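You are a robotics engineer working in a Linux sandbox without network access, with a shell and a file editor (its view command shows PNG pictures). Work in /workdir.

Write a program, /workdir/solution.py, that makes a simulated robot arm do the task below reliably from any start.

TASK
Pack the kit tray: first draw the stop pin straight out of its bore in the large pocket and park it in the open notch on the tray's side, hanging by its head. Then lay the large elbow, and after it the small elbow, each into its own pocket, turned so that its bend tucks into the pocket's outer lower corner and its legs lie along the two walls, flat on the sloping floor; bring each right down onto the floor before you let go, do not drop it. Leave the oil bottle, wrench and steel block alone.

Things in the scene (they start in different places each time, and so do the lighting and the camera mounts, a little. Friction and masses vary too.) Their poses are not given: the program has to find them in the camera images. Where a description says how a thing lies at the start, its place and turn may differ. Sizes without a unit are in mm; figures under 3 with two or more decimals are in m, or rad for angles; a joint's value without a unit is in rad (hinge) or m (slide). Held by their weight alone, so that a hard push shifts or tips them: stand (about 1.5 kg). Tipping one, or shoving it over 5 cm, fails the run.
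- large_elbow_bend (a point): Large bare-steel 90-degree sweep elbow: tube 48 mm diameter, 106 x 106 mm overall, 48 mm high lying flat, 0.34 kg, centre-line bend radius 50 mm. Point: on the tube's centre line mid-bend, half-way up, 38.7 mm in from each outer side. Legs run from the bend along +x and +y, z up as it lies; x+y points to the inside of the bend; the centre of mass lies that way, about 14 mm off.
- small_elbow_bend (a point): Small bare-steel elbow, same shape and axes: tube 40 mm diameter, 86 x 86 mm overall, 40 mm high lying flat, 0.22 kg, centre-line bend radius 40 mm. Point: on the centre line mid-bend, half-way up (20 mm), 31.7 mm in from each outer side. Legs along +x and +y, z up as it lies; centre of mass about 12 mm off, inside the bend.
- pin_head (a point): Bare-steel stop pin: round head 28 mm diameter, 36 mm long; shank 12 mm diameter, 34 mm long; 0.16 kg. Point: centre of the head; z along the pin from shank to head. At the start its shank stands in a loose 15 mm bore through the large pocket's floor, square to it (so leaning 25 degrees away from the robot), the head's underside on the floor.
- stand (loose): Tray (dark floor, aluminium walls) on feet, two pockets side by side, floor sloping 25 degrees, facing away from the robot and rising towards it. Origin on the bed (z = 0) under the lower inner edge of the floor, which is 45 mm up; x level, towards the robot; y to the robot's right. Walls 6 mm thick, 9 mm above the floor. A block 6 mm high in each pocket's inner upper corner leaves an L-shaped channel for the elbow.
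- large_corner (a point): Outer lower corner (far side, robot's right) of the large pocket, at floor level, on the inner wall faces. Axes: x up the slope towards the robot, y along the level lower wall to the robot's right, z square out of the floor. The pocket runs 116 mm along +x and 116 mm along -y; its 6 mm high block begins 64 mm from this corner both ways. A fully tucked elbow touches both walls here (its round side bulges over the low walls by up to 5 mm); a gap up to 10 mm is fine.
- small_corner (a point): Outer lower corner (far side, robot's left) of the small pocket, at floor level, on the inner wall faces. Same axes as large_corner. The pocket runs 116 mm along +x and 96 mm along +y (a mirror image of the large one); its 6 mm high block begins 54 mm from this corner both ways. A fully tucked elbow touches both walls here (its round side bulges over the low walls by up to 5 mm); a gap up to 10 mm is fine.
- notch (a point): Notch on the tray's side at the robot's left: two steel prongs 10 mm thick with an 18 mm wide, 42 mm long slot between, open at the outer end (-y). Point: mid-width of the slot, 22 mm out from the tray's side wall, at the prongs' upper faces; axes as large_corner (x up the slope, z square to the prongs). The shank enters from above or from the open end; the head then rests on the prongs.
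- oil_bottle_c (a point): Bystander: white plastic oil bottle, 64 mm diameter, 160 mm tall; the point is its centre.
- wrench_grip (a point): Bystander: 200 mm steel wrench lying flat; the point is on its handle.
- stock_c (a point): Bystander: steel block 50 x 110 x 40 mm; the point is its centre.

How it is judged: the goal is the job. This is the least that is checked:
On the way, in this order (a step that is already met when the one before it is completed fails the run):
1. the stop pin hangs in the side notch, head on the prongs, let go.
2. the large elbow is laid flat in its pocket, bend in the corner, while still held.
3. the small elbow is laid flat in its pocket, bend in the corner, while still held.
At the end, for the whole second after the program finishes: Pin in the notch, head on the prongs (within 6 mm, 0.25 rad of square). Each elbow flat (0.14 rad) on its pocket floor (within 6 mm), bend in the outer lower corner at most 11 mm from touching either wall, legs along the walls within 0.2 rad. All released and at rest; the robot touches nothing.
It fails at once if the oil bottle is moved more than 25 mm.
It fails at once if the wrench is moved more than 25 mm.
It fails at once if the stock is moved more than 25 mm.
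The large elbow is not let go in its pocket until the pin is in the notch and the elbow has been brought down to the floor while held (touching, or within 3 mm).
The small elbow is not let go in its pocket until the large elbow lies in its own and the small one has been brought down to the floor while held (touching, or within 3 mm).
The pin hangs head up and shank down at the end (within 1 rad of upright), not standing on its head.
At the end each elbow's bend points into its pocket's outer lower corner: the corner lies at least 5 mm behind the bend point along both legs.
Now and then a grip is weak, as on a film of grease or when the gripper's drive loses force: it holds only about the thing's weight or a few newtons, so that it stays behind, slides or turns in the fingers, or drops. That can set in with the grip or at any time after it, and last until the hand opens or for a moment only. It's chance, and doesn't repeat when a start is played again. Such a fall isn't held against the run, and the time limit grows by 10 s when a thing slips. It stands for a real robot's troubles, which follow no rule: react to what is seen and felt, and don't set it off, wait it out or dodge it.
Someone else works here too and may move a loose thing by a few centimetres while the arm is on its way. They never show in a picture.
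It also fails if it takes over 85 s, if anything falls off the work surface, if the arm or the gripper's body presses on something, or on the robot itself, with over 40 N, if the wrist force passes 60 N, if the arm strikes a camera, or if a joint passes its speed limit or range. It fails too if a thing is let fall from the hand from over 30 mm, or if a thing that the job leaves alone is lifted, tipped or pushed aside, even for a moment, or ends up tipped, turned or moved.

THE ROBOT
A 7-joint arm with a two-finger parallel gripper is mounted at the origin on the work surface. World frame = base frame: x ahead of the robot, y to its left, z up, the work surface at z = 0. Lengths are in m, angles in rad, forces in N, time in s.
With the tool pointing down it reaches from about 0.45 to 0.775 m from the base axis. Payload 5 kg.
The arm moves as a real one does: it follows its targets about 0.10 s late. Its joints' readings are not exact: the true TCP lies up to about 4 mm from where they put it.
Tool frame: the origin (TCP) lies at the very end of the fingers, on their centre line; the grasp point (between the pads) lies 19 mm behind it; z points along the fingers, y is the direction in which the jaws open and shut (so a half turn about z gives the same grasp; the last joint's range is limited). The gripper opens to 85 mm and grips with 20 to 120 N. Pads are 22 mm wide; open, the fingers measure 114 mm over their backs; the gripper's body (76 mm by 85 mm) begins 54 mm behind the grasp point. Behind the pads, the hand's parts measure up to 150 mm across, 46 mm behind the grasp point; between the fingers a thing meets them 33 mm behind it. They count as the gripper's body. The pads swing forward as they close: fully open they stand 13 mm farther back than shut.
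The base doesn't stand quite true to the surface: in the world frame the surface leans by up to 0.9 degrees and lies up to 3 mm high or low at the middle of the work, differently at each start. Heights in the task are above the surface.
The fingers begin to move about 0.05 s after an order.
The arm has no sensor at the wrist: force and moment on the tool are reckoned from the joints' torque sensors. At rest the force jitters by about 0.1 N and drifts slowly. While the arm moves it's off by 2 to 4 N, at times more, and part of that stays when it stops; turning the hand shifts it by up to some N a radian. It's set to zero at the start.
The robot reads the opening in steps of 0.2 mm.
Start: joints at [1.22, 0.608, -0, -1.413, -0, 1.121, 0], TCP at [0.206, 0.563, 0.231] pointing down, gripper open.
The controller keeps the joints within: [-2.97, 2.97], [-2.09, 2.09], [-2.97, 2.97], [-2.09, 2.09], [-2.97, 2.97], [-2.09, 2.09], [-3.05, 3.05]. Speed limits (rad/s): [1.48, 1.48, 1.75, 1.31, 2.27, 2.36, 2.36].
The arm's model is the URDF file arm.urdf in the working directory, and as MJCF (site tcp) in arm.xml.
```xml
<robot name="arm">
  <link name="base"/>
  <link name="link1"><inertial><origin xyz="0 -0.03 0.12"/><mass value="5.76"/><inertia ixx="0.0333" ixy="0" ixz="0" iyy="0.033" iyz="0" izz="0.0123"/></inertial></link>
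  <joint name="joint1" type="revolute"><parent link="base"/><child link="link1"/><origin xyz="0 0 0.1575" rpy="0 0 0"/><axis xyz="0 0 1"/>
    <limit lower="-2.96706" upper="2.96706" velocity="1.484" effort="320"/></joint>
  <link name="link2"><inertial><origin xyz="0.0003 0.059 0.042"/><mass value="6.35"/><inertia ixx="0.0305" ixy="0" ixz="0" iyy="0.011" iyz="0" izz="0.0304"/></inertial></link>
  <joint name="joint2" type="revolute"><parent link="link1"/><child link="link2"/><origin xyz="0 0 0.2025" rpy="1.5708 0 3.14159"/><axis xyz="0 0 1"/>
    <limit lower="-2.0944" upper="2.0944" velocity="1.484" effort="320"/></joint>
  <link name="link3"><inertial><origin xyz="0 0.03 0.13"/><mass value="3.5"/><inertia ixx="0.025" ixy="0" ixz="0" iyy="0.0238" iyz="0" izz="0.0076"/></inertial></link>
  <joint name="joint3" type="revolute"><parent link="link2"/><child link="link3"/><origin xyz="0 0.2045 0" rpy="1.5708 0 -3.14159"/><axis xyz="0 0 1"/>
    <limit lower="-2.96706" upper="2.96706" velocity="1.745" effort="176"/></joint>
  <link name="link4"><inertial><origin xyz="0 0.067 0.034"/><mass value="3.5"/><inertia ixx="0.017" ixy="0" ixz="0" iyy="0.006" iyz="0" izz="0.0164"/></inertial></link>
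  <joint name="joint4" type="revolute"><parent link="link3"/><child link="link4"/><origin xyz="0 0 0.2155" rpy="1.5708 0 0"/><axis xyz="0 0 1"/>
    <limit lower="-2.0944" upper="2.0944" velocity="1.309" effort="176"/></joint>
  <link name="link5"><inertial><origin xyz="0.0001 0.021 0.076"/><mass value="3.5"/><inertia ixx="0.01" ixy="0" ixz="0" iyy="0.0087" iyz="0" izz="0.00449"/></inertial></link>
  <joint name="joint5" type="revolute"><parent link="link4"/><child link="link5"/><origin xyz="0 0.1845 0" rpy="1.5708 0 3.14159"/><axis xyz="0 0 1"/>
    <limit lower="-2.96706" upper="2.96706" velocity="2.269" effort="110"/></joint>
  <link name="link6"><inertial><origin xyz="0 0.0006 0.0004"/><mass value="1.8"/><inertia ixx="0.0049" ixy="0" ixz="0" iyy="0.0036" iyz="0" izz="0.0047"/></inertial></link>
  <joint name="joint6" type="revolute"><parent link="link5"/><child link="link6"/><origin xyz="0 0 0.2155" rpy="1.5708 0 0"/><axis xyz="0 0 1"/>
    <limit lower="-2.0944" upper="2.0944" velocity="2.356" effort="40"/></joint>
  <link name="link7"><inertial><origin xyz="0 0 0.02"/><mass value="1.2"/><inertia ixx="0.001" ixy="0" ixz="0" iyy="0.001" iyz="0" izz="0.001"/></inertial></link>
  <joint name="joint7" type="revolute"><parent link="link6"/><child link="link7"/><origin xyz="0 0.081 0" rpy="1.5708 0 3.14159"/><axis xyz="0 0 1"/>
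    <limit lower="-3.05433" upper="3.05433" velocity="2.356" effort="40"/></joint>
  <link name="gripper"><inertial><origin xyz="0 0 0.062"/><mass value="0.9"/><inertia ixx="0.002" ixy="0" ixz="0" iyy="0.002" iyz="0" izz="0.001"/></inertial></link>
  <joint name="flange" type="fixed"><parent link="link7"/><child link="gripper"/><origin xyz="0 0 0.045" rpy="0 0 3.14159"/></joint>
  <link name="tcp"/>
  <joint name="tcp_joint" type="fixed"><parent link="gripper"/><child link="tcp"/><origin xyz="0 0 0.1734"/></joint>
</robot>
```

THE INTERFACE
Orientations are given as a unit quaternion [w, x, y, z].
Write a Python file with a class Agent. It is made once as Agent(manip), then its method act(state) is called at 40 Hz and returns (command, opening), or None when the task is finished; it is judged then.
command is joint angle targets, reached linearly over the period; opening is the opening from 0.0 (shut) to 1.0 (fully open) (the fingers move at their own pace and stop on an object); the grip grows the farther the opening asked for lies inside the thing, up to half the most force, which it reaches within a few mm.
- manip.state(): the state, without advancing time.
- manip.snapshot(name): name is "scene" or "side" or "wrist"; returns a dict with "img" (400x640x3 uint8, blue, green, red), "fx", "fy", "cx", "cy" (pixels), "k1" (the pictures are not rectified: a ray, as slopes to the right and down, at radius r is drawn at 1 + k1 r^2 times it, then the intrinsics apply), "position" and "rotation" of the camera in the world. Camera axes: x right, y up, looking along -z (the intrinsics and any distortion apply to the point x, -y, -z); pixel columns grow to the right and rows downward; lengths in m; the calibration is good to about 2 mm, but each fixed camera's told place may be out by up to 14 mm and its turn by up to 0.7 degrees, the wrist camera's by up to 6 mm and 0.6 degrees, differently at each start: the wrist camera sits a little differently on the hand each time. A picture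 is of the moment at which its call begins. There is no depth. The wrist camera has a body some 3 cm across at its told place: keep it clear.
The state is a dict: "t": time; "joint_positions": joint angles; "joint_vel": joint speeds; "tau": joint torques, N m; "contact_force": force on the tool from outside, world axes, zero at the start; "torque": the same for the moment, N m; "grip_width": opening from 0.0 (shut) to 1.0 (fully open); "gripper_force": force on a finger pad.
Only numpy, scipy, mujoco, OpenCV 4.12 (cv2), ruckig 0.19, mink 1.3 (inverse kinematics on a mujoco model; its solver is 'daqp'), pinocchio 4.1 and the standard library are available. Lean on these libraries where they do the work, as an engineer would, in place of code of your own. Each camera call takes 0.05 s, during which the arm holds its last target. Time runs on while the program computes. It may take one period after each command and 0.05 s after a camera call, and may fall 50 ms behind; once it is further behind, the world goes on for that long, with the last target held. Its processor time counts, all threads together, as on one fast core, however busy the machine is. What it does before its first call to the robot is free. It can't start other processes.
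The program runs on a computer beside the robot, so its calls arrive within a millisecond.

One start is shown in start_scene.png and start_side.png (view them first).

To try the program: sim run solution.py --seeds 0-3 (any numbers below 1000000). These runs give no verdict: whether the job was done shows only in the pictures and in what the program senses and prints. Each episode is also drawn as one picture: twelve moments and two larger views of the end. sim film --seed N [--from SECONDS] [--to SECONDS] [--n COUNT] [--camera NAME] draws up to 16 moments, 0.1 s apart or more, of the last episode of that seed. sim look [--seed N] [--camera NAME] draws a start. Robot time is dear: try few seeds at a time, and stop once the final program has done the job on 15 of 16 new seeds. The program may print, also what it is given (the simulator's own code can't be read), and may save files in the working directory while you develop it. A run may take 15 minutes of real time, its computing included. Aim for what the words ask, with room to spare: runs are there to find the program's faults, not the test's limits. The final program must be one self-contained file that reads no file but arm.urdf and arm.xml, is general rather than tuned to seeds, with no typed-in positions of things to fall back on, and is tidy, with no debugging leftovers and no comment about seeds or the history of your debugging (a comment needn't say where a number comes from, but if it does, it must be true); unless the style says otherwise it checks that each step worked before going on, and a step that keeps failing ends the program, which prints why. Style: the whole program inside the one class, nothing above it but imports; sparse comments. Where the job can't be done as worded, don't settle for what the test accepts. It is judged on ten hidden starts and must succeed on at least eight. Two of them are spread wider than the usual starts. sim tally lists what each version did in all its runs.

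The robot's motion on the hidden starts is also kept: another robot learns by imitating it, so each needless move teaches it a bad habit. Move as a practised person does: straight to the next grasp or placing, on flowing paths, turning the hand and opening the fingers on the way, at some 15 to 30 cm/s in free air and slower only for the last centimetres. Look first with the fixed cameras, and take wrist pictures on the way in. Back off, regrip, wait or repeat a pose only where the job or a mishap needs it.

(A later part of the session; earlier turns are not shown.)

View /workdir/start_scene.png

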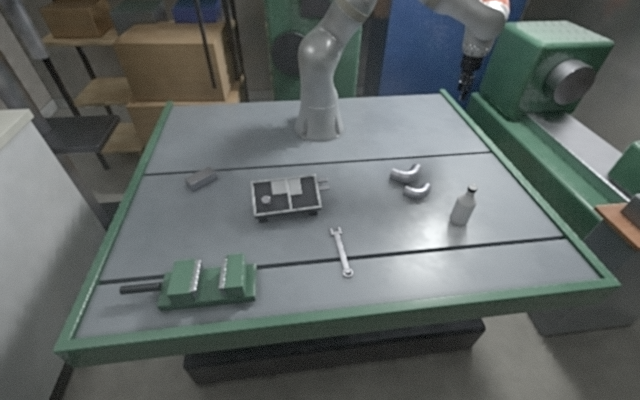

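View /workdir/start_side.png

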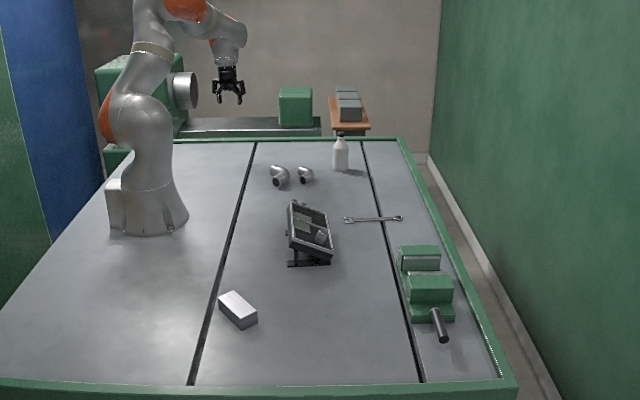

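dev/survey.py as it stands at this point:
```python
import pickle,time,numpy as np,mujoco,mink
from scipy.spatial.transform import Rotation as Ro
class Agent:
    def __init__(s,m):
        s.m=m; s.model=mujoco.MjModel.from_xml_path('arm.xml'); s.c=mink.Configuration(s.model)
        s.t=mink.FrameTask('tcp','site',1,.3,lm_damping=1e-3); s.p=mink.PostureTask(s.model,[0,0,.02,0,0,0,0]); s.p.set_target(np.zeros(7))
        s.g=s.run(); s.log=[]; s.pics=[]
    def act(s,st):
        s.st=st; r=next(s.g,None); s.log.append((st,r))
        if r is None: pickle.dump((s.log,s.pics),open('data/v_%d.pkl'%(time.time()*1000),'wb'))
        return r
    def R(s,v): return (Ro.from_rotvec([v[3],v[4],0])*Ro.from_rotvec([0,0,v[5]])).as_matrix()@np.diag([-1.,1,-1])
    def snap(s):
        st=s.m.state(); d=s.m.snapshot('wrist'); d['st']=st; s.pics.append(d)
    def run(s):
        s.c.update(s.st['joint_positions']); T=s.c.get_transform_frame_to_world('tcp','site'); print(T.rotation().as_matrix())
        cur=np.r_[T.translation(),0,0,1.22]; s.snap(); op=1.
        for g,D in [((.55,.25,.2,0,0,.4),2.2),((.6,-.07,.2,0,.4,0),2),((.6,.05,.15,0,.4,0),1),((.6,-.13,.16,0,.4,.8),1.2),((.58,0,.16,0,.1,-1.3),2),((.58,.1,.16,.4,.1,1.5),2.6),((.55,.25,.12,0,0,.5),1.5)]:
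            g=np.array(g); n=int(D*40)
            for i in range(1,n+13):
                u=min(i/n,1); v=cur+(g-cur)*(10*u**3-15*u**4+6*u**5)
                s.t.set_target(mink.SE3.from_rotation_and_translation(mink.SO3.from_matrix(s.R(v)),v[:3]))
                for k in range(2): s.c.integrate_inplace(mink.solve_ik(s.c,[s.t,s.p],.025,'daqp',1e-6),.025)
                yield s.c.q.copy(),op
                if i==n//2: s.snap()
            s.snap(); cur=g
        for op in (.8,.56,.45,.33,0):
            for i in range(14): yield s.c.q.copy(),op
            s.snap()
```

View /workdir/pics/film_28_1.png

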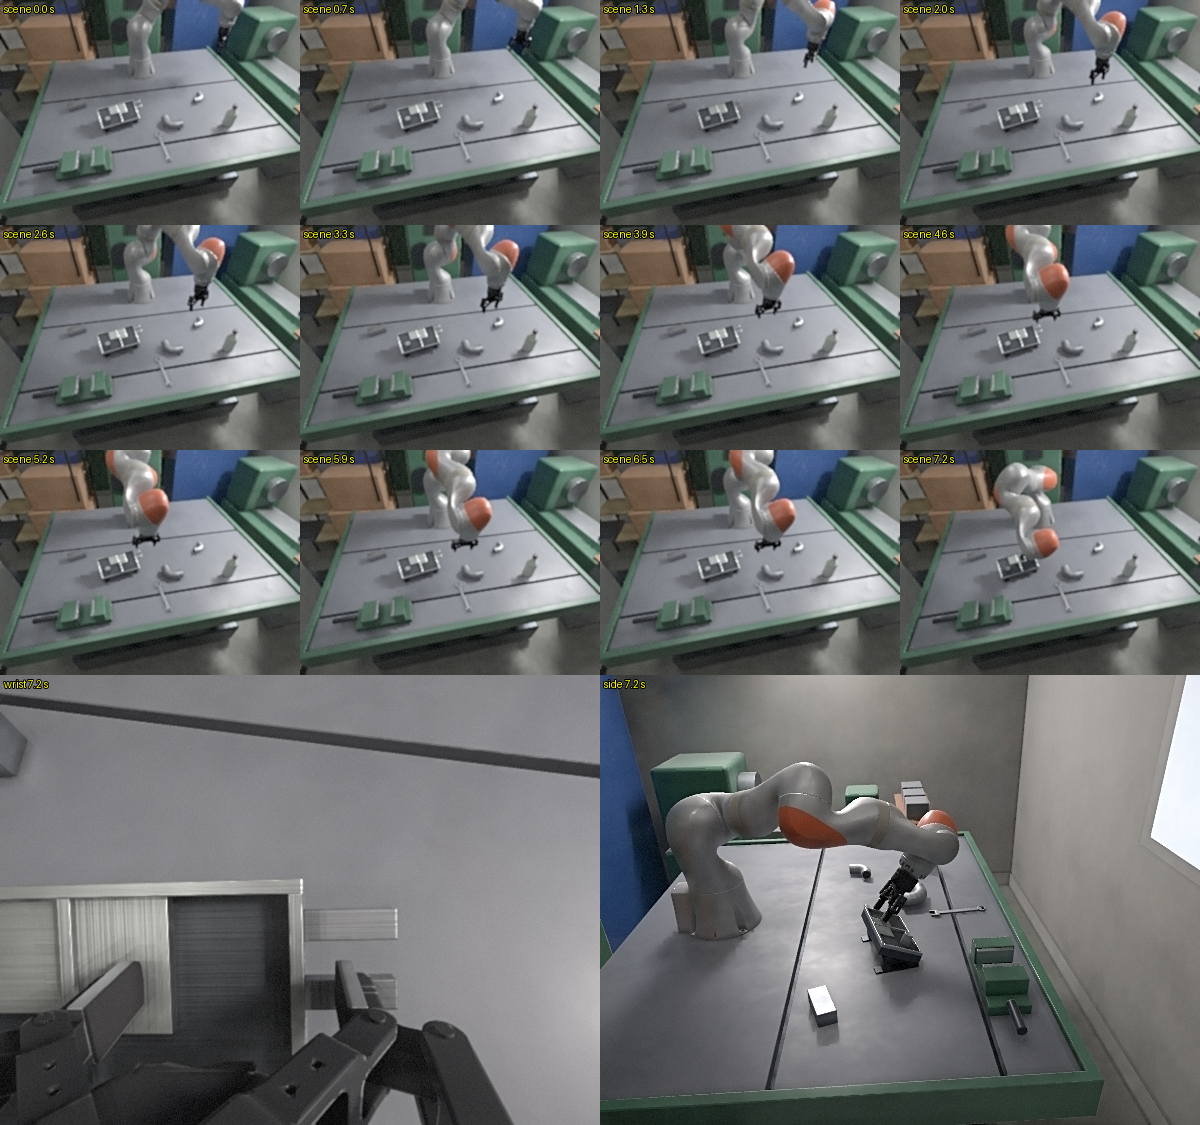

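```bash
cd /workdir; sed -i 's/np.diag(\[-1.,1,-1\])/np.diag([1.,-1,-1])/; s/(.6,.05,.15,0,.4,0)/(.6,.05,.18,0,.4,0)/; s/,\.16,/,.19,/g' dev/survey.py
cat > /tmp/t.py <<'E'
import sys;sys.path.insert(0,'dev')
from survey import *
class M:
    def state(s):return {}
    def snapshot(s,n):return {}
a=Agent(M());a.st={'joint_positions':np.array([1.22,.6078,0,-1.4132,0,1.1206,0])}
t=time.time();Q=np.array([r[0] for r in a.g]);print((time.time()-t)/len(Q),len(Q));print(abs(np.diff(Q,axis=0)).max(0)*40,Q.min(0),Q.max(0))
E
python /tmp/t.py
```

```text
[[ 3.43643474e-01  9.39100188e-01 -5.20299968e-06]
 [ 9.39100188e-01 -3.43643474e-01 -8.74452939e-06]
 [-9.99996608e-06 -1.88113751e-06 -1.00000000e+00]]
0.000375115178776079 654
[7.13812490e-01 3.33815784e-01 2.76877145e-06 5.36274566e-01
 5.88215729e-01 5.55690840e-01 2.18782907e+00] [-1.79458327e-01  5.30438301e-01 -1.10557574e-06 -1.58264067e+00
 -6.97333954e-02  9.07574703e-01 -1.73562798e+00] [ 1.21999059e+00  9.81634117e-01  4.85781179e-07 -9.13866828e-01
  4.35359897e-01  1.64085011e+00  1.30000532e+00]
```

```bash
cd /workdir; sed -i 's/,2.6)/,3.2)/' dev/survey.py; sim run dev/survey.py --seeds 1-2; python -c "
import pickle,glob,cv2,numpy as np
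for k,f in enumerate(sorted(glob.glob('data/v_*'))):
  l,p=pickle.load(open(f,'rb'));print(len(p))
  cv2.imwrite(f'/tmp/v{k}.png',np.vstack([np.hstack([p[j]['img'] for j in r]) for r in ((1,2,3),(4,6,8),(10,12,14),(16,18,19))]))
"
```

View /tmp/v0.png

View /tmp/v1.png

```text
seed 1: ran (19.25 s)
  peaks (forces smoothed over 0.04 s; joint_speed as a share of its limit): {'wrist_N': 5.41, 'joint_speed': 0.88}
  printed:
    [[ 3.43640489e-01  9.39101280e-01 -1.00260449e-05]
     [ 9.39101280e-01 -3.43640489e-01 -1.66352603e-05]
     [-1.90675492e-05 -3.69892256e-06 -1.00000000e+00]]
seed 2: ran (19.25 s)
  peaks (forces smoothed over 0.04 s; joint_speed as a share of its limit): {'wrist_N': 5.41, 'joint_speed': 0.88}; upsets: ['large_elbow was moved 19 mm at 15.3 s']
  printed:
    [[ 3.43632319e-01  9.39104270e-01 -6.90918126e-06]
     [ 9.39104270e-01 -3.43632319e-01 -1.74889961e-05]
     [-1.87982089e-05 -4.78657360e-07 -1.00000000e+00]]
seed 1 drawn, picture: /workdir/pics/film_30_1.png
seed 2 drawn, picture: /workdir/pics/film_30_2.png
2 run
20
20
```

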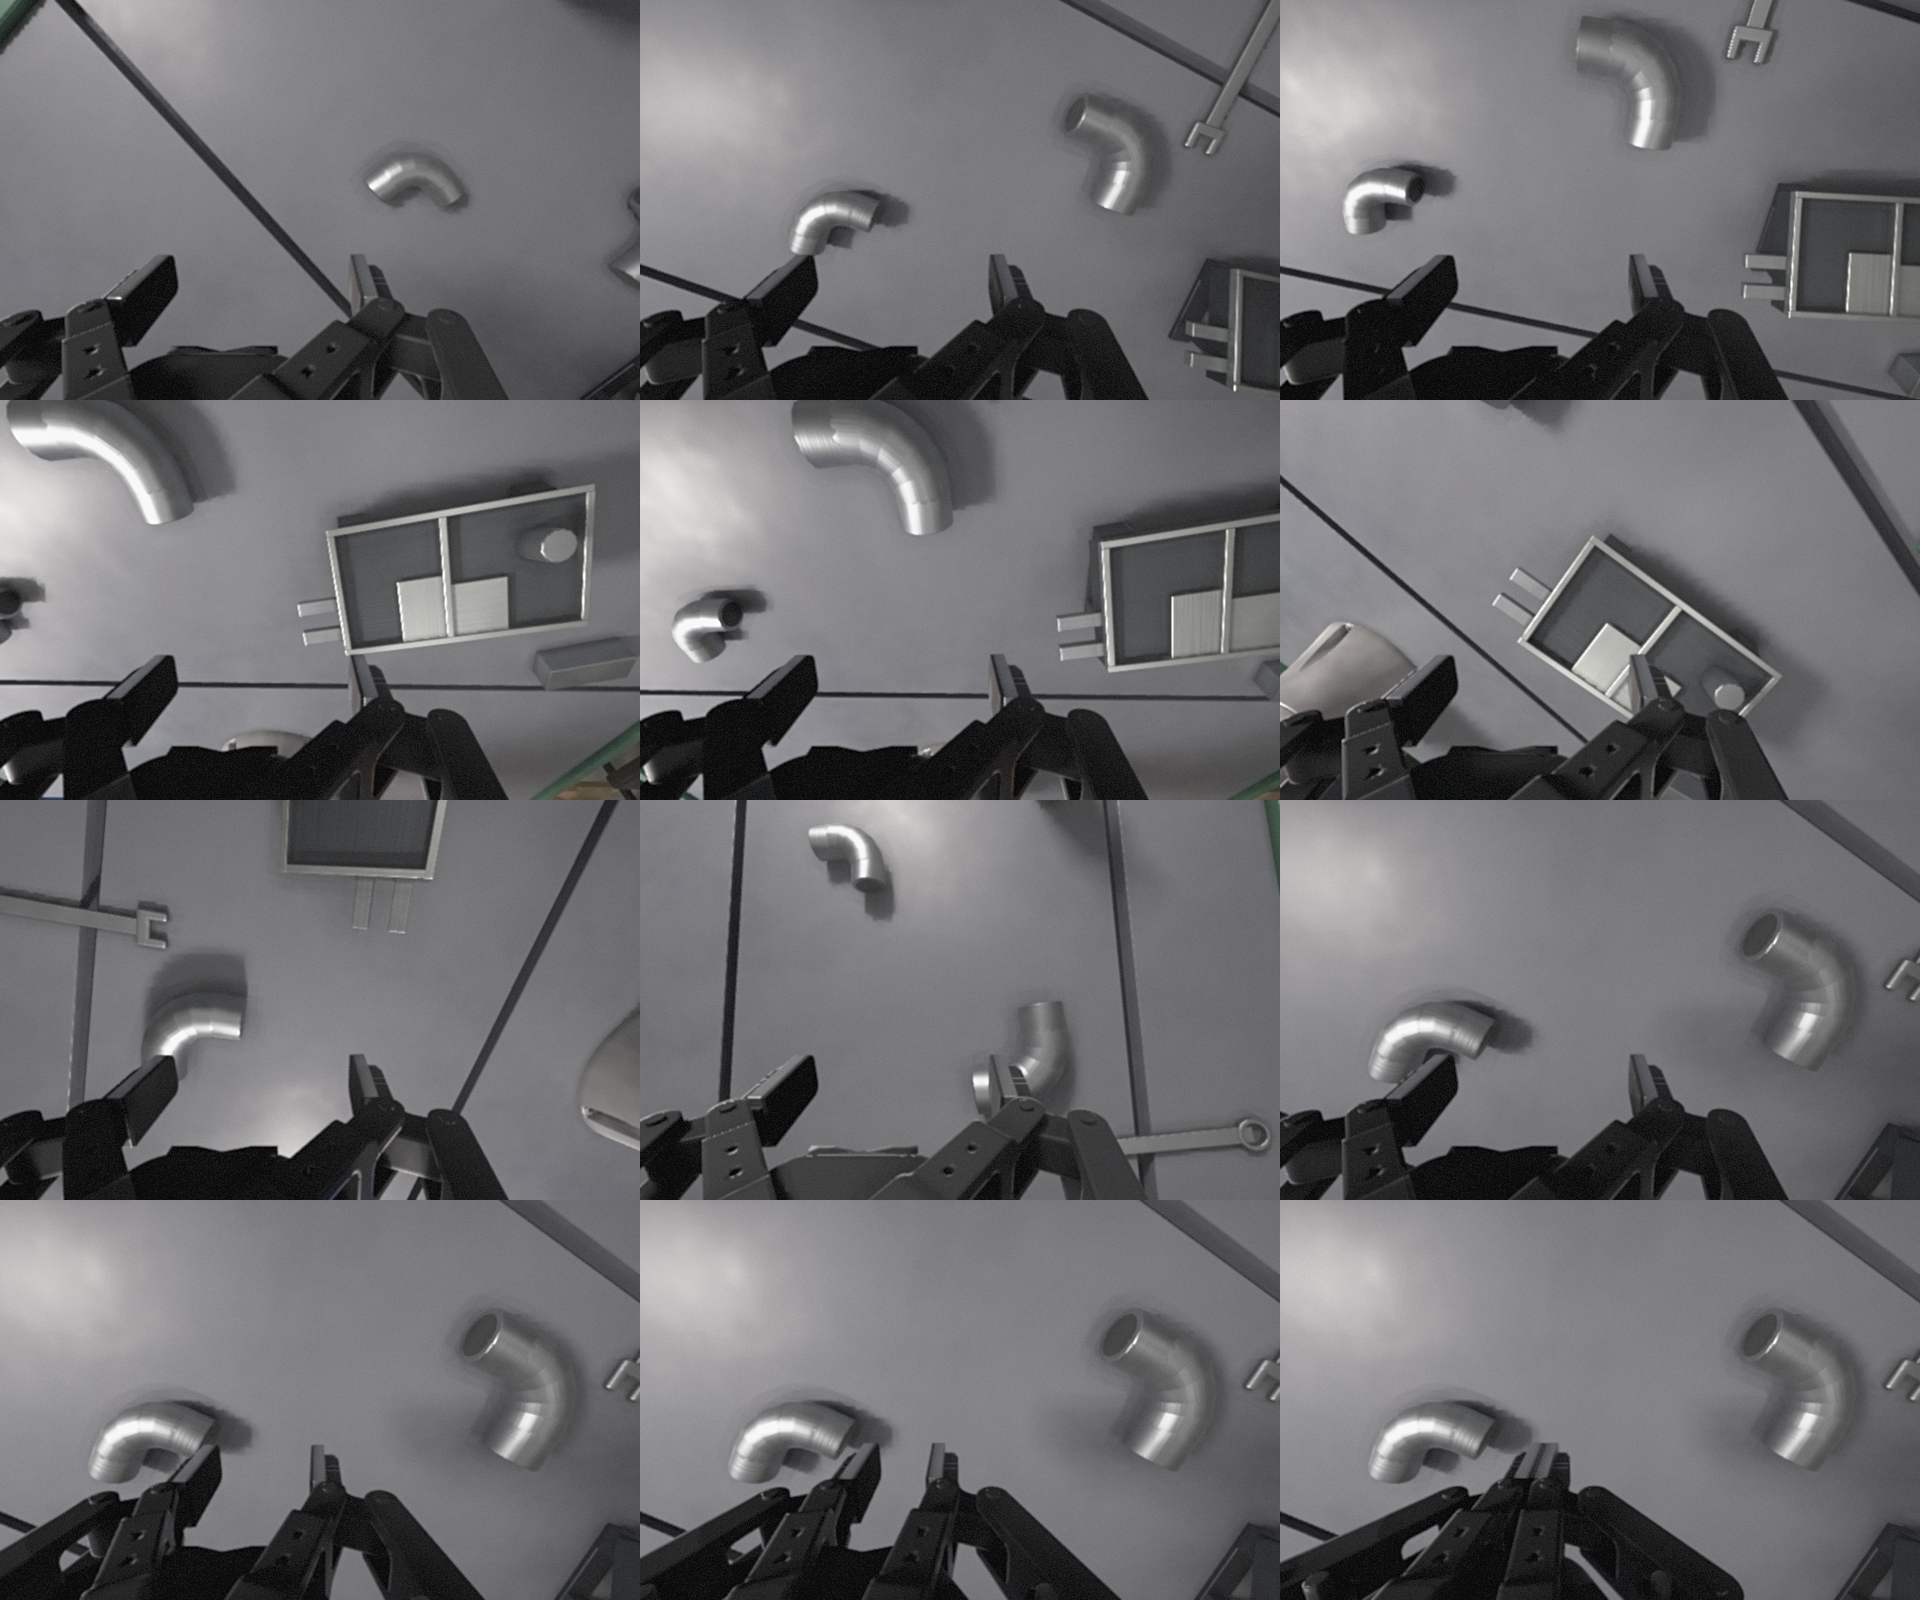

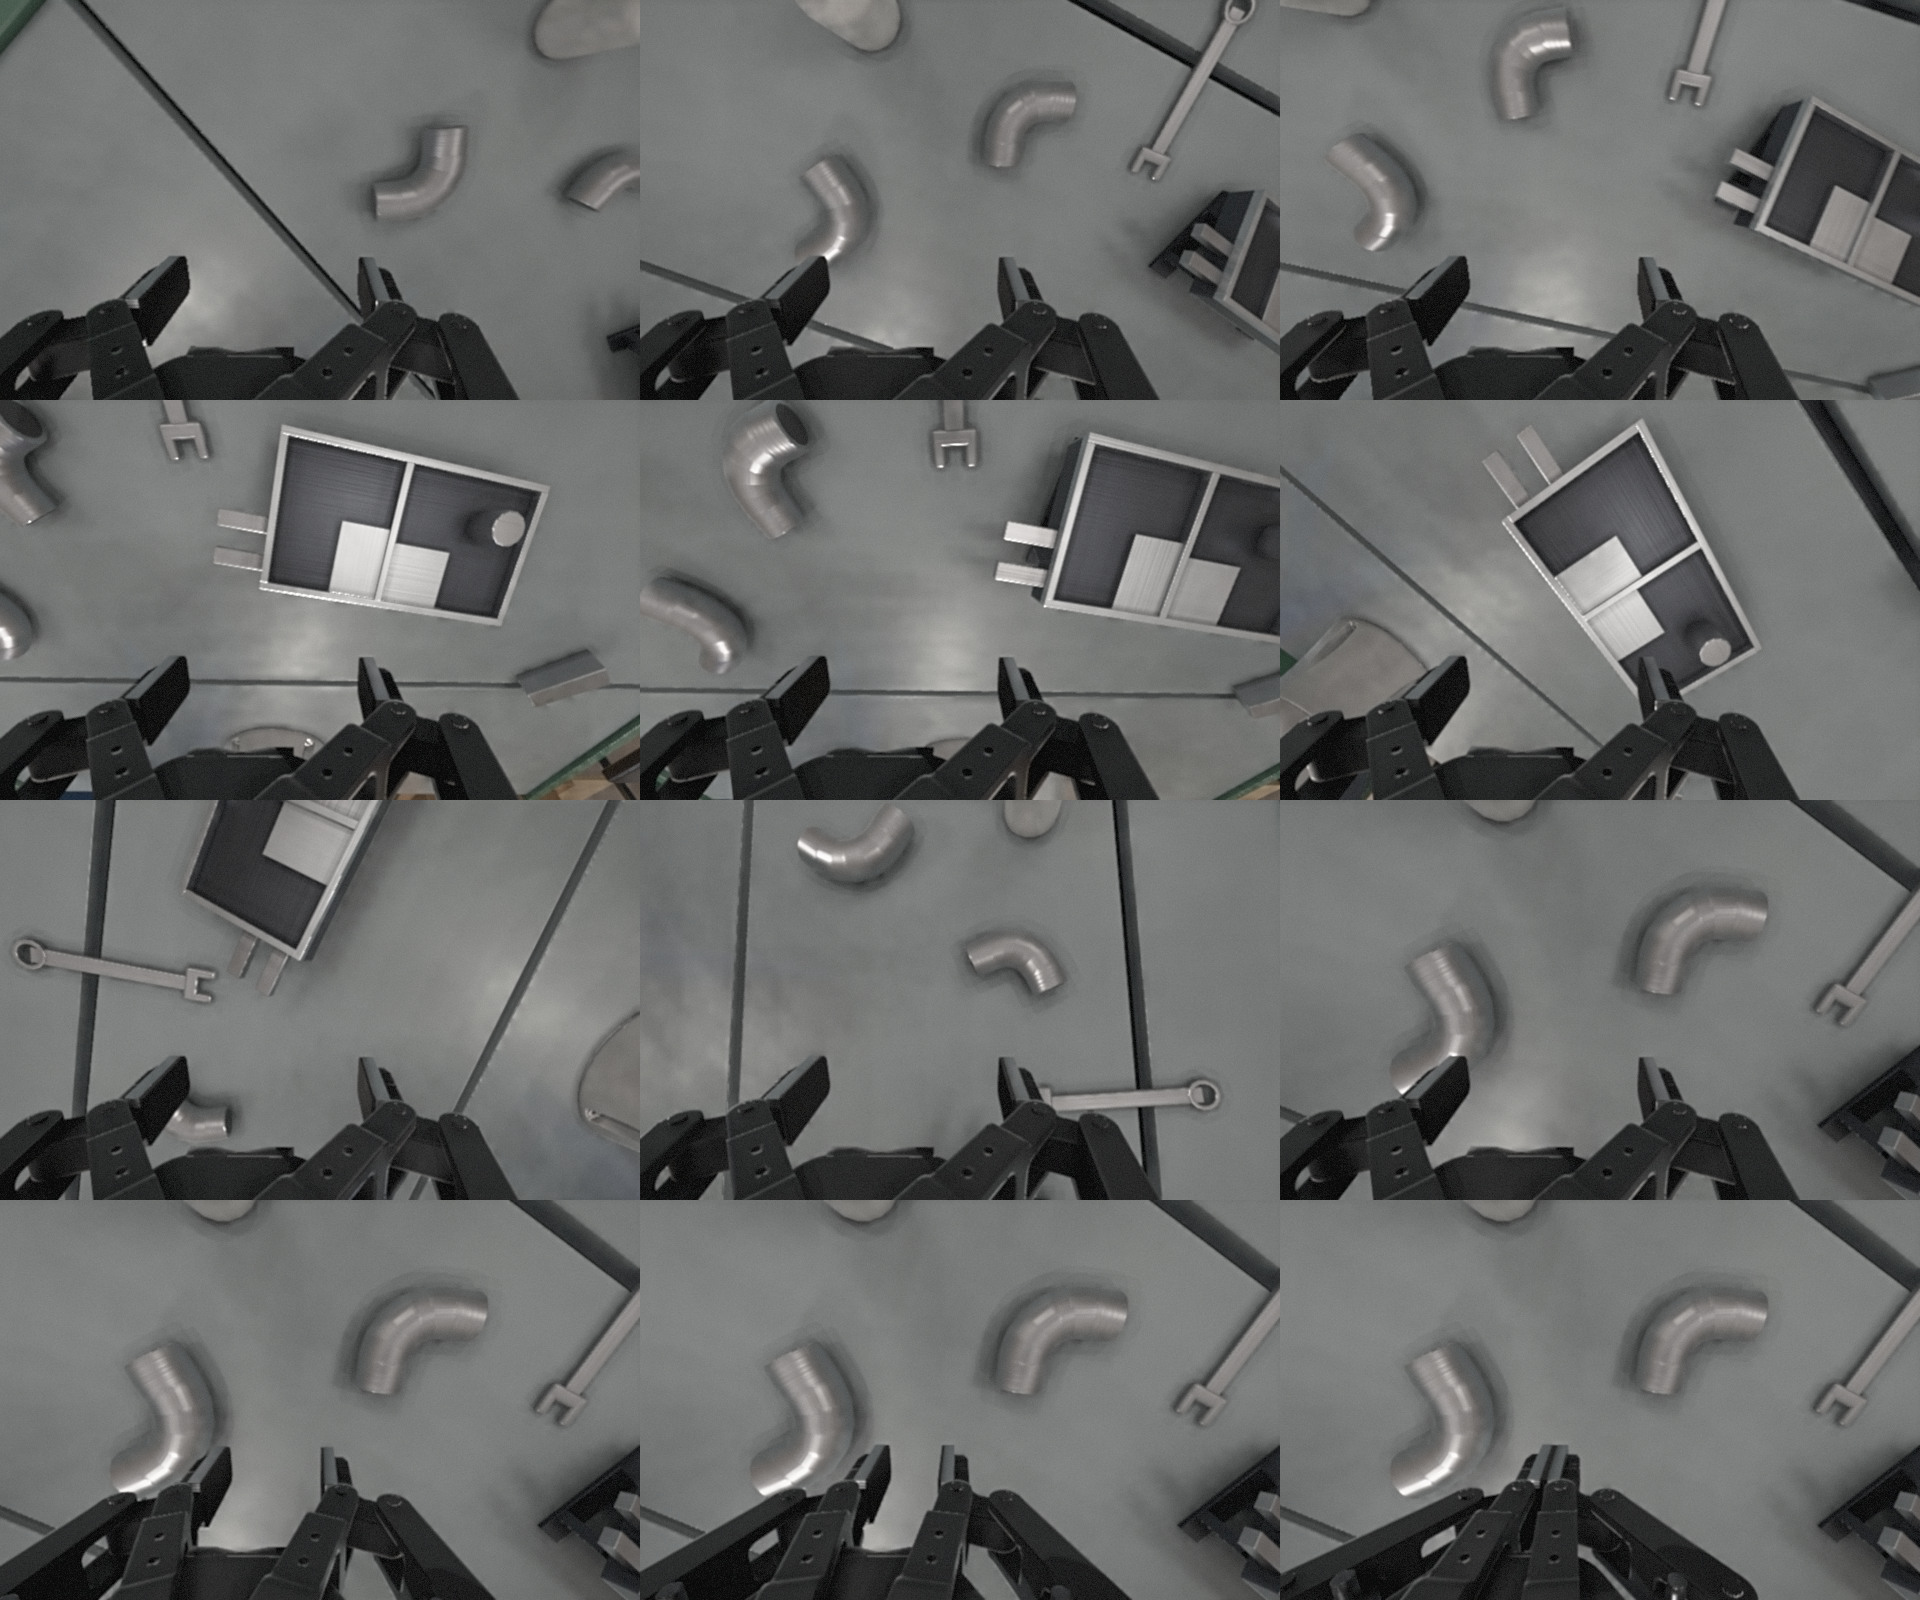

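```bash
cd /workdir; cat > /tmp/t.py <<'E'
import pickle,glob,cv2,numpy as np,mujoco
from scipy.spatial.transform import Rotation as Ro
np.set_printoptions(precision=4,suppress=True,linewidth=170)
m=mujoco.MjModel.from_xml_path('arm.xml');d=mujoco.MjData(m)
def fk(q):
    d.qpos[:]=q;mujoco.mj_kinematics(m,d);return d.site_xpos[0].copy(),d.site_xmat[0].reshape(3,3).copy()
fs=sorted(glob.glob('data/v_*'))
l,p=pickle.load(open(fs[0],'rb'))
for s in p[:6]:
    x,R=fk(s['st']['joint_positions']);Rc=Ro.from_quat(s['rotation'],scalar_first=True).as_matrix()
    print(R.T@(s['position']-x),Ro.from_matrix(R.T@Rc@np.diag([1,-1,-1])).as_rotvec())
print(R.T@Rc@np.diag([1,-1,-1]))
for st,r in l[36:62]+l[85:104]: print(round(st['t'],3),r[0][0].round(4),st['joint_positions'][0].round(4),st['joint_vel'][0].round(3),(fk(r[0])[0]-fk(st['joint_positions'])[0])*1e3,st['contact_force'])
for st,r in l[100:-70:14]: print(round(st['t'],3),st['contact_force'],st['torque'])
for st,r in l[-72:-1:2]: print(round(st['t'],3),r[1],st['grip_width'],st['gripper_force'])
l2,p2=pickle.load(open(fs[1],'rb'))
z=lambda a:cv2.resize(a,None,fx=3,fy=3,interpolation=cv2.INTER_CUBIC)
g=lambda a:(255*(a/255.)**.5).astype('u1')
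cv2.imwrite('/tmp/z.png',np.vstack([z(p[4]['img'][60:280,280:620]),z(p2[4]['img'][15:235,200:540]),z(g(p2[4]['img'][235:400,100:440]))]))
E
python /tmp/t.py
```

View /tmp/z.png

```text
[ 0.0721  0.0233 -0.1417] [-0.2266 -0.2269  1.5586]
[ 0.0721  0.0233 -0.1417] [-0.2266 -0.2269  1.5585]
[ 0.0721  0.0233 -0.1417] [-0.2266 -0.2269  1.5586]
[ 0.0721  0.0233 -0.1417] [-0.2266 -0.2269  1.5585]
[ 0.0721  0.0233 -0.1417] [-0.2266 -0.2269  1.5586]
[ 0.0721  0.0233 -0.1417] [-0.2266 -0.2269  1.5586]
[[ 0.0003 -0.9586 -0.2849]
 [ 1.      0.0003 -0.0001]
 [ 0.0002 -0.2849  0.9586]]
0.95 0.9443 1.0194 -0.59 [ 31.4549 -29.1083  -2.8949] [-2.6114  2.689   0.1912]
0.975 0.9274 1.0044 -0.608 [ 32.0877 -29.7085  -2.9527] [-1.7885  1.8943  1.0481]
1.0 0.9102 0.989 -0.625 [ 32.6527 -30.2595  -3.0086] [-2.7367  1.0174  0.713 ]
1.025 0.8928 0.9731 -0.64 [ 33.1587 -30.7439  -3.0607] [-2.1356  1.3526  0.7575]
1.05 0.8752 0.9569 -0.655 [ 33.5943 -31.1661  -3.1037] [-2.0456  0.6011 -0.2802]
1.075 0.8575 0.9404 -0.667 [ 33.9666 -31.5288  -3.1458] [-2.1484  2.1629 -0.0888]
1.1 0.8397 0.9235 -0.678 [ 34.2735 -31.827   -3.1717] [-1.7093  0.8304 -0.7375]
1.125 0.8219 0.9064 -0.688 [ 34.5065 -32.055   -3.194 ] [-0.7429  1.7251 -0.0228]
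1.15 0.804 0.8891 -0.695 [ 34.671  -32.2174  -3.2092] [-2.3497  1.2444 -1.1858]
1.225 0.7862 0.8435 -0.416 [ 22.9192 -21.3752  -2.1728] [ 2.706  -4.1081  0.3455]
1.25 0.7686 0.8334 -0.4 [ 26.1627 -24.1917  -2.4534] [-3.1383  1.5164  0.4043]
1.275 0.751 0.8226 -0.466 [ 29.2052 -26.9358  -2.7109] [-5.1457  3.7131  0.1295]
1.3 0.7337 0.8099 -0.543 [ 31.339  -28.9242  -2.8963] [-5.5954  3.7716  1.6396]
1.325 0.7166 0.7956 -0.601 [ 32.5816 -30.1292  -3.0041] [-3.8718  2.0948  0.5301]
1.35 0.6998 0.7801 -0.638 [ 33.1553 -30.7208  -3.0579] [-4.0636  1.5668 -0.1743]
1.375 0.6833 0.7638 -0.659 [ 33.2993 -30.9007  -3.0816] [-3.1097  1.05    0.341 ]
1.4 0.6671 0.7472 -0.668 [ 33.1663 -30.8015  -3.0692] [-2.5574 -0.0673 -0.0245]
1.425 0.6514 0.7304 -0.669 [ 32.8417 -30.5258  -3.0449] [-2.5204  1.7591 -0.1908]
1.45 0.6361 0.7138 -0.664 [ 32.3849 -30.1163  -3.0137] [-2.404   0.7283 -0.2274]
1.475 0.6212 0.6972 -0.655 [ 31.8592 -29.5884  -2.9602] [-1.9546  0.626   0.9451]
1.5 0.6068 0.681 -0.643 [ 31.2119 -29.007   -2.9012] [-2.5193  0.561  -0.2802]
1.525 0.5929 0.665 -0.629 [ 30.5051 -28.3632  -2.8385] [-1.9155  0.7308 -0.0365]
1.55 0.5796 0.6495 -0.614 [ 29.7393 -27.6559  -2.7727] [-2.3047  1.0736 -0.1646]
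1.575 0.5668 0.6343 -0.596 [ 28.9076 -26.878   -2.6965] [-2.7144  0.4989 -0.3232]
1.6 0.5545 0.6197 -0.578 [ 28.0436 -26.0513  -2.5796] [-2.288  -0.0765 -0.2042]
1.625 0.5429 0.6054 -0.558 [ 27.1246 -25.1688  -2.4593] [-2.7277 -0.1311  0.3405]
2.225 0.4267 0.4304 -0.053 [ 1.7785 -1.5556 -0.1334] [-3.3045  0.5334 -0.3244]
2.25 0.4266 0.4292 -0.041 [ 1.2564 -1.0762 -0.0909] [-3.1688  1.0011 -0.2383]
2.275 0.4266 0.4284 -0.03 [ 0.8384 -0.7087 -0.057 ] [-3.5647  0.81   -0.2519]
2.3 0.4266 0.4278 -0.021 [ 0.5443 -0.4445 -0.0241] [-4.0083  1.2089 -0.329 ]
2.325 0.4266 0.4273 -0.014 [ 0.3273 -0.2562 -0.0112] [-4.4398  1.0703 -0.4443]
2.35 0.4266 0.427 -0.008 [ 0.1999 -0.1437 -0.0035] [-4.0734  1.2499 -0.628 ]
2.375 0.4266 0.4269 -0.006 [ 0.126  -0.0806  0.0074] [-4.2351  1.4342 -0.5747]
2.4 0.4266 0.4268 -0.004 [ 0.072  -0.0429  0.0025] [-4.2799  1.571  -0.547 ]
2.425 0.4266 0.4267 -0.002 [ 0.045  -0.0227  0.0071] [-4.3024  1.6346 -0.5473]
2.45 0.4266 0.4267 -0.001 [ 0.0222 -0.0115 -0.    ] [-4.3504  1.7289 -0.5595]
2.475 0.4266 0.4267 -0.001 [0.0129 0.     0.005 ] [-4.389   1.6151 -0.5573]
2.5 0.4266 0.4266 -0.0 [0.0055 0.0039 0.0009] [-4.5002  1.6903 -0.5852]
2.525 0.4266 0.4266 -0.0 [ 0.0072 -0.0058  0.0044] [-4.4662  1.6986 -0.6119]
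2.55 0.4266 0.4266 -0.0 [-0.0012  0.0016 -0.0005] [-4.5241  1.7049 -0.5821]
2.575 0.4266 0.4266 0.0 [ 0.0035 -0.0038  0.0016] [-4.5071  1.7124 -0.5963]
2.6 0.4266 0.4266 0.0 [-0.0006 -0.0081  0.0016] [-4.5068  1.6989 -0.7077]
2.675 0.4265 0.4266 -0.0 [ 0.0101 -0.05    0.0037] [-4.4742  1.709  -0.6566]
2.7 0.4263 0.4266 -0.0 [ 0.0219 -0.1585 -0.0009] [-4.5652  1.7992 -0.5952]
2.725 0.4259 0.4266 -0.001 [ 0.0572 -0.3642 -0.0019] [-4.5783  1.7083 -0.7401]
2.6 [-4.5068  1.6989 -0.7077] [0.035  0.165  0.1839]
3.0 [-4.3789  1.8211 -0.3596] [0.0658 0.1425 0.1293]
3.35 [-4.1022  2.2734 -0.4309] [0.0872 0.0917 0.1493]
3.75 [-3.7317  3.0266 -0.8441] [0.1341 0.0052 0.15  ]
4.1 [-3.0081  1.4167 -0.4193] [ 0.0764 -0.1683  0.1089]
4.45 [-3.2003 -0.2631 -0.0481] [-0.0077 -0.248  -0.0016]
4.8 [-3.7241  2.4091  0.9486] [ 0.1011 -0.2841  0.0765]
5.2 [-3.5315  1.4678  1.5093] [ 0.0501 -0.3323  0.0698]
5.55 [-2.911  -1.3679  0.5841] [-0.0805 -0.3002 -0.0936]
5.95 [-4.1878  0.9918  0.4252] [ 0.0296 -0.2506 -0.1465]
6.3 [-4.3    -0.4867  0.4959] [-0.0432 -0.2295 -0.1298]
6.7 [-4.3208  2.2858  1.0584] [ 0.09   -0.2778 -0.0436]
7.05 [-1.1282  1.461  -0.6954] [ 0.0764 -0.327   0.043 ]
7.45 [-1.5098  0.6588 -0.6868] [ 0.0181 -0.2936  0.206 ]
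7.8 [0.9007 1.0425 0.3402] [ 0.0612 -0.491   0.034 ]
8.2 [1.0604 1.0285 0.1896] [ 0.0597 -0.5025  0.0231]
8.55 [-0.5695 -1.8335  0.2659] [-0.0942 -0.3993 -0.0527]
8.9 [-2.8477 -2.2566  0.3814] [-0.1182 -0.2349 -0.1611]
9.3 [-4.8911  1.3745  0.5337] [ 0.0139 -0.0725 -0.2054]
9.65 [-5.4982  3.3608  1.4531] [-0.0169 -0.0268 -0.3743]
10.0 [-6.3318  4.1452 -0.553 ] [ 0.1539  0.0507 -0.5146]
10.35 [-5.2495  3.6729  0.6065] [ 0.0331  0.0215 -0.4488]
10.75 [-5.0569  3.4528  0.5604] [ 0.023   0.02   -0.4319]
11.1 [-6.4191  4.2854 -0.59  ] [ 0.1482  0.0682 -0.5073]
11.45 [-6.0197  1.7062  0.8389] [-0.0711  0.0627 -0.4057]
11.8 [-6.7349 -0.5311 -0.3631] [-0.1345  0.164  -0.3665]
12.2 [-4.1286 -1.7205 -0.6751] [-0.2878  0.0921 -0.1555]
12.55 [-1.0275 -2.9127 -1.2819] [-0.4304  0.008  -0.1675]
12.9 [ 1.4495 -1.2958 -2.608 ] [-0.5647  0.0167 -0.161 ]
13.25 [ 2.2594  0.1425 -1.1842] [-0.5036 -0.0678 -0.1713]
13.6 [ 2.1837 -0.7266 -1.5917] [-0.5629 -0.0576 -0.1962]
13.95 [ 2.0892 -0.248  -2.275 ] [-0.6246 -0.0393 -0.1689]
14.35 [ 1.6383 -2.0081 -0.967 ] [-0.5655 -0.0831 -0.1289]
14.7 [ 1.3461 -2.4454 -0.799 ] [-0.4529 -0.0558 -0.1469]
15.1 [-2.1576 -3.1109  1.3442] [-0.1334 -0.0782 -0.1568]
15.45 [-1.9144 -1.0669  0.2397] [-0.0113  0.0068 -0.1343]
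15.8 [-3.3446 -1.6832 -0.3649] [-0.0498  0.1136 -0.0747]
15.875 1.0 1.0011475409836064 0.0
15.975 0.8 1.0011475409836064 0.0
16.025 0.8 0.9731967213114753 0.0
16.075 0.8 0.8969672131147541 0.0
16.125 0.8 0.8181967213114753 0.0
16.175 0.8 0.8004098360655737 0.0
16.225 0.8 0.8004098360655737 0.0
16.275 0.8 0.8004098360655737 0.0
16.375 0.56 0.8004098360655737 0.0
16.425 0.56 0.7724590163934426 0.0
16.475 0.56 0.6911475409836065 0.0
16.525 0.56 0.6047540983606556 0.0
16.575 0.56 0.5615573770491803 0.0
16.625 0.56 0.5590163934426229 0.0
16.675 0.56 0.5590163934426229 0.0
16.775 0.45 0.5590163934426229 0.0
16.825 0.45 0.5310655737704918 0.0
16.875 0.45 0.45737704918032784 0.0
16.925 0.45 0.4497540983606557 0.0
16.975 0.45 0.4497540983606557 0.0
17.025 0.45 0.4497540983606557 0.0
17.075 0.45 0.4497540983606557 0.0
17.175 0.33 0.4497540983606557 0.0
17.225 0.33 0.4218032786885246 0.0
17.275 0.33 0.34303278688524586 0.0
17.325 0.33 0.330327868852459 0.0
17.375 0.33 0.330327868852459 0.0
17.425 0.33 0.330327868852459 0.0
17.475 0.33 0.330327868852459 0.0
17.575 0 0.330327868852459 0.0
17.625 0 0.3023770491803278 0.0
17.675 0 0.21852459016393438 0.0
17.725 0 0.1295901639344262 0.0
17.775 0 0.04319672131147541 0.0
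17.825 0 0.002540983606557377 0.0
17.875 0 0.0 0.0
```

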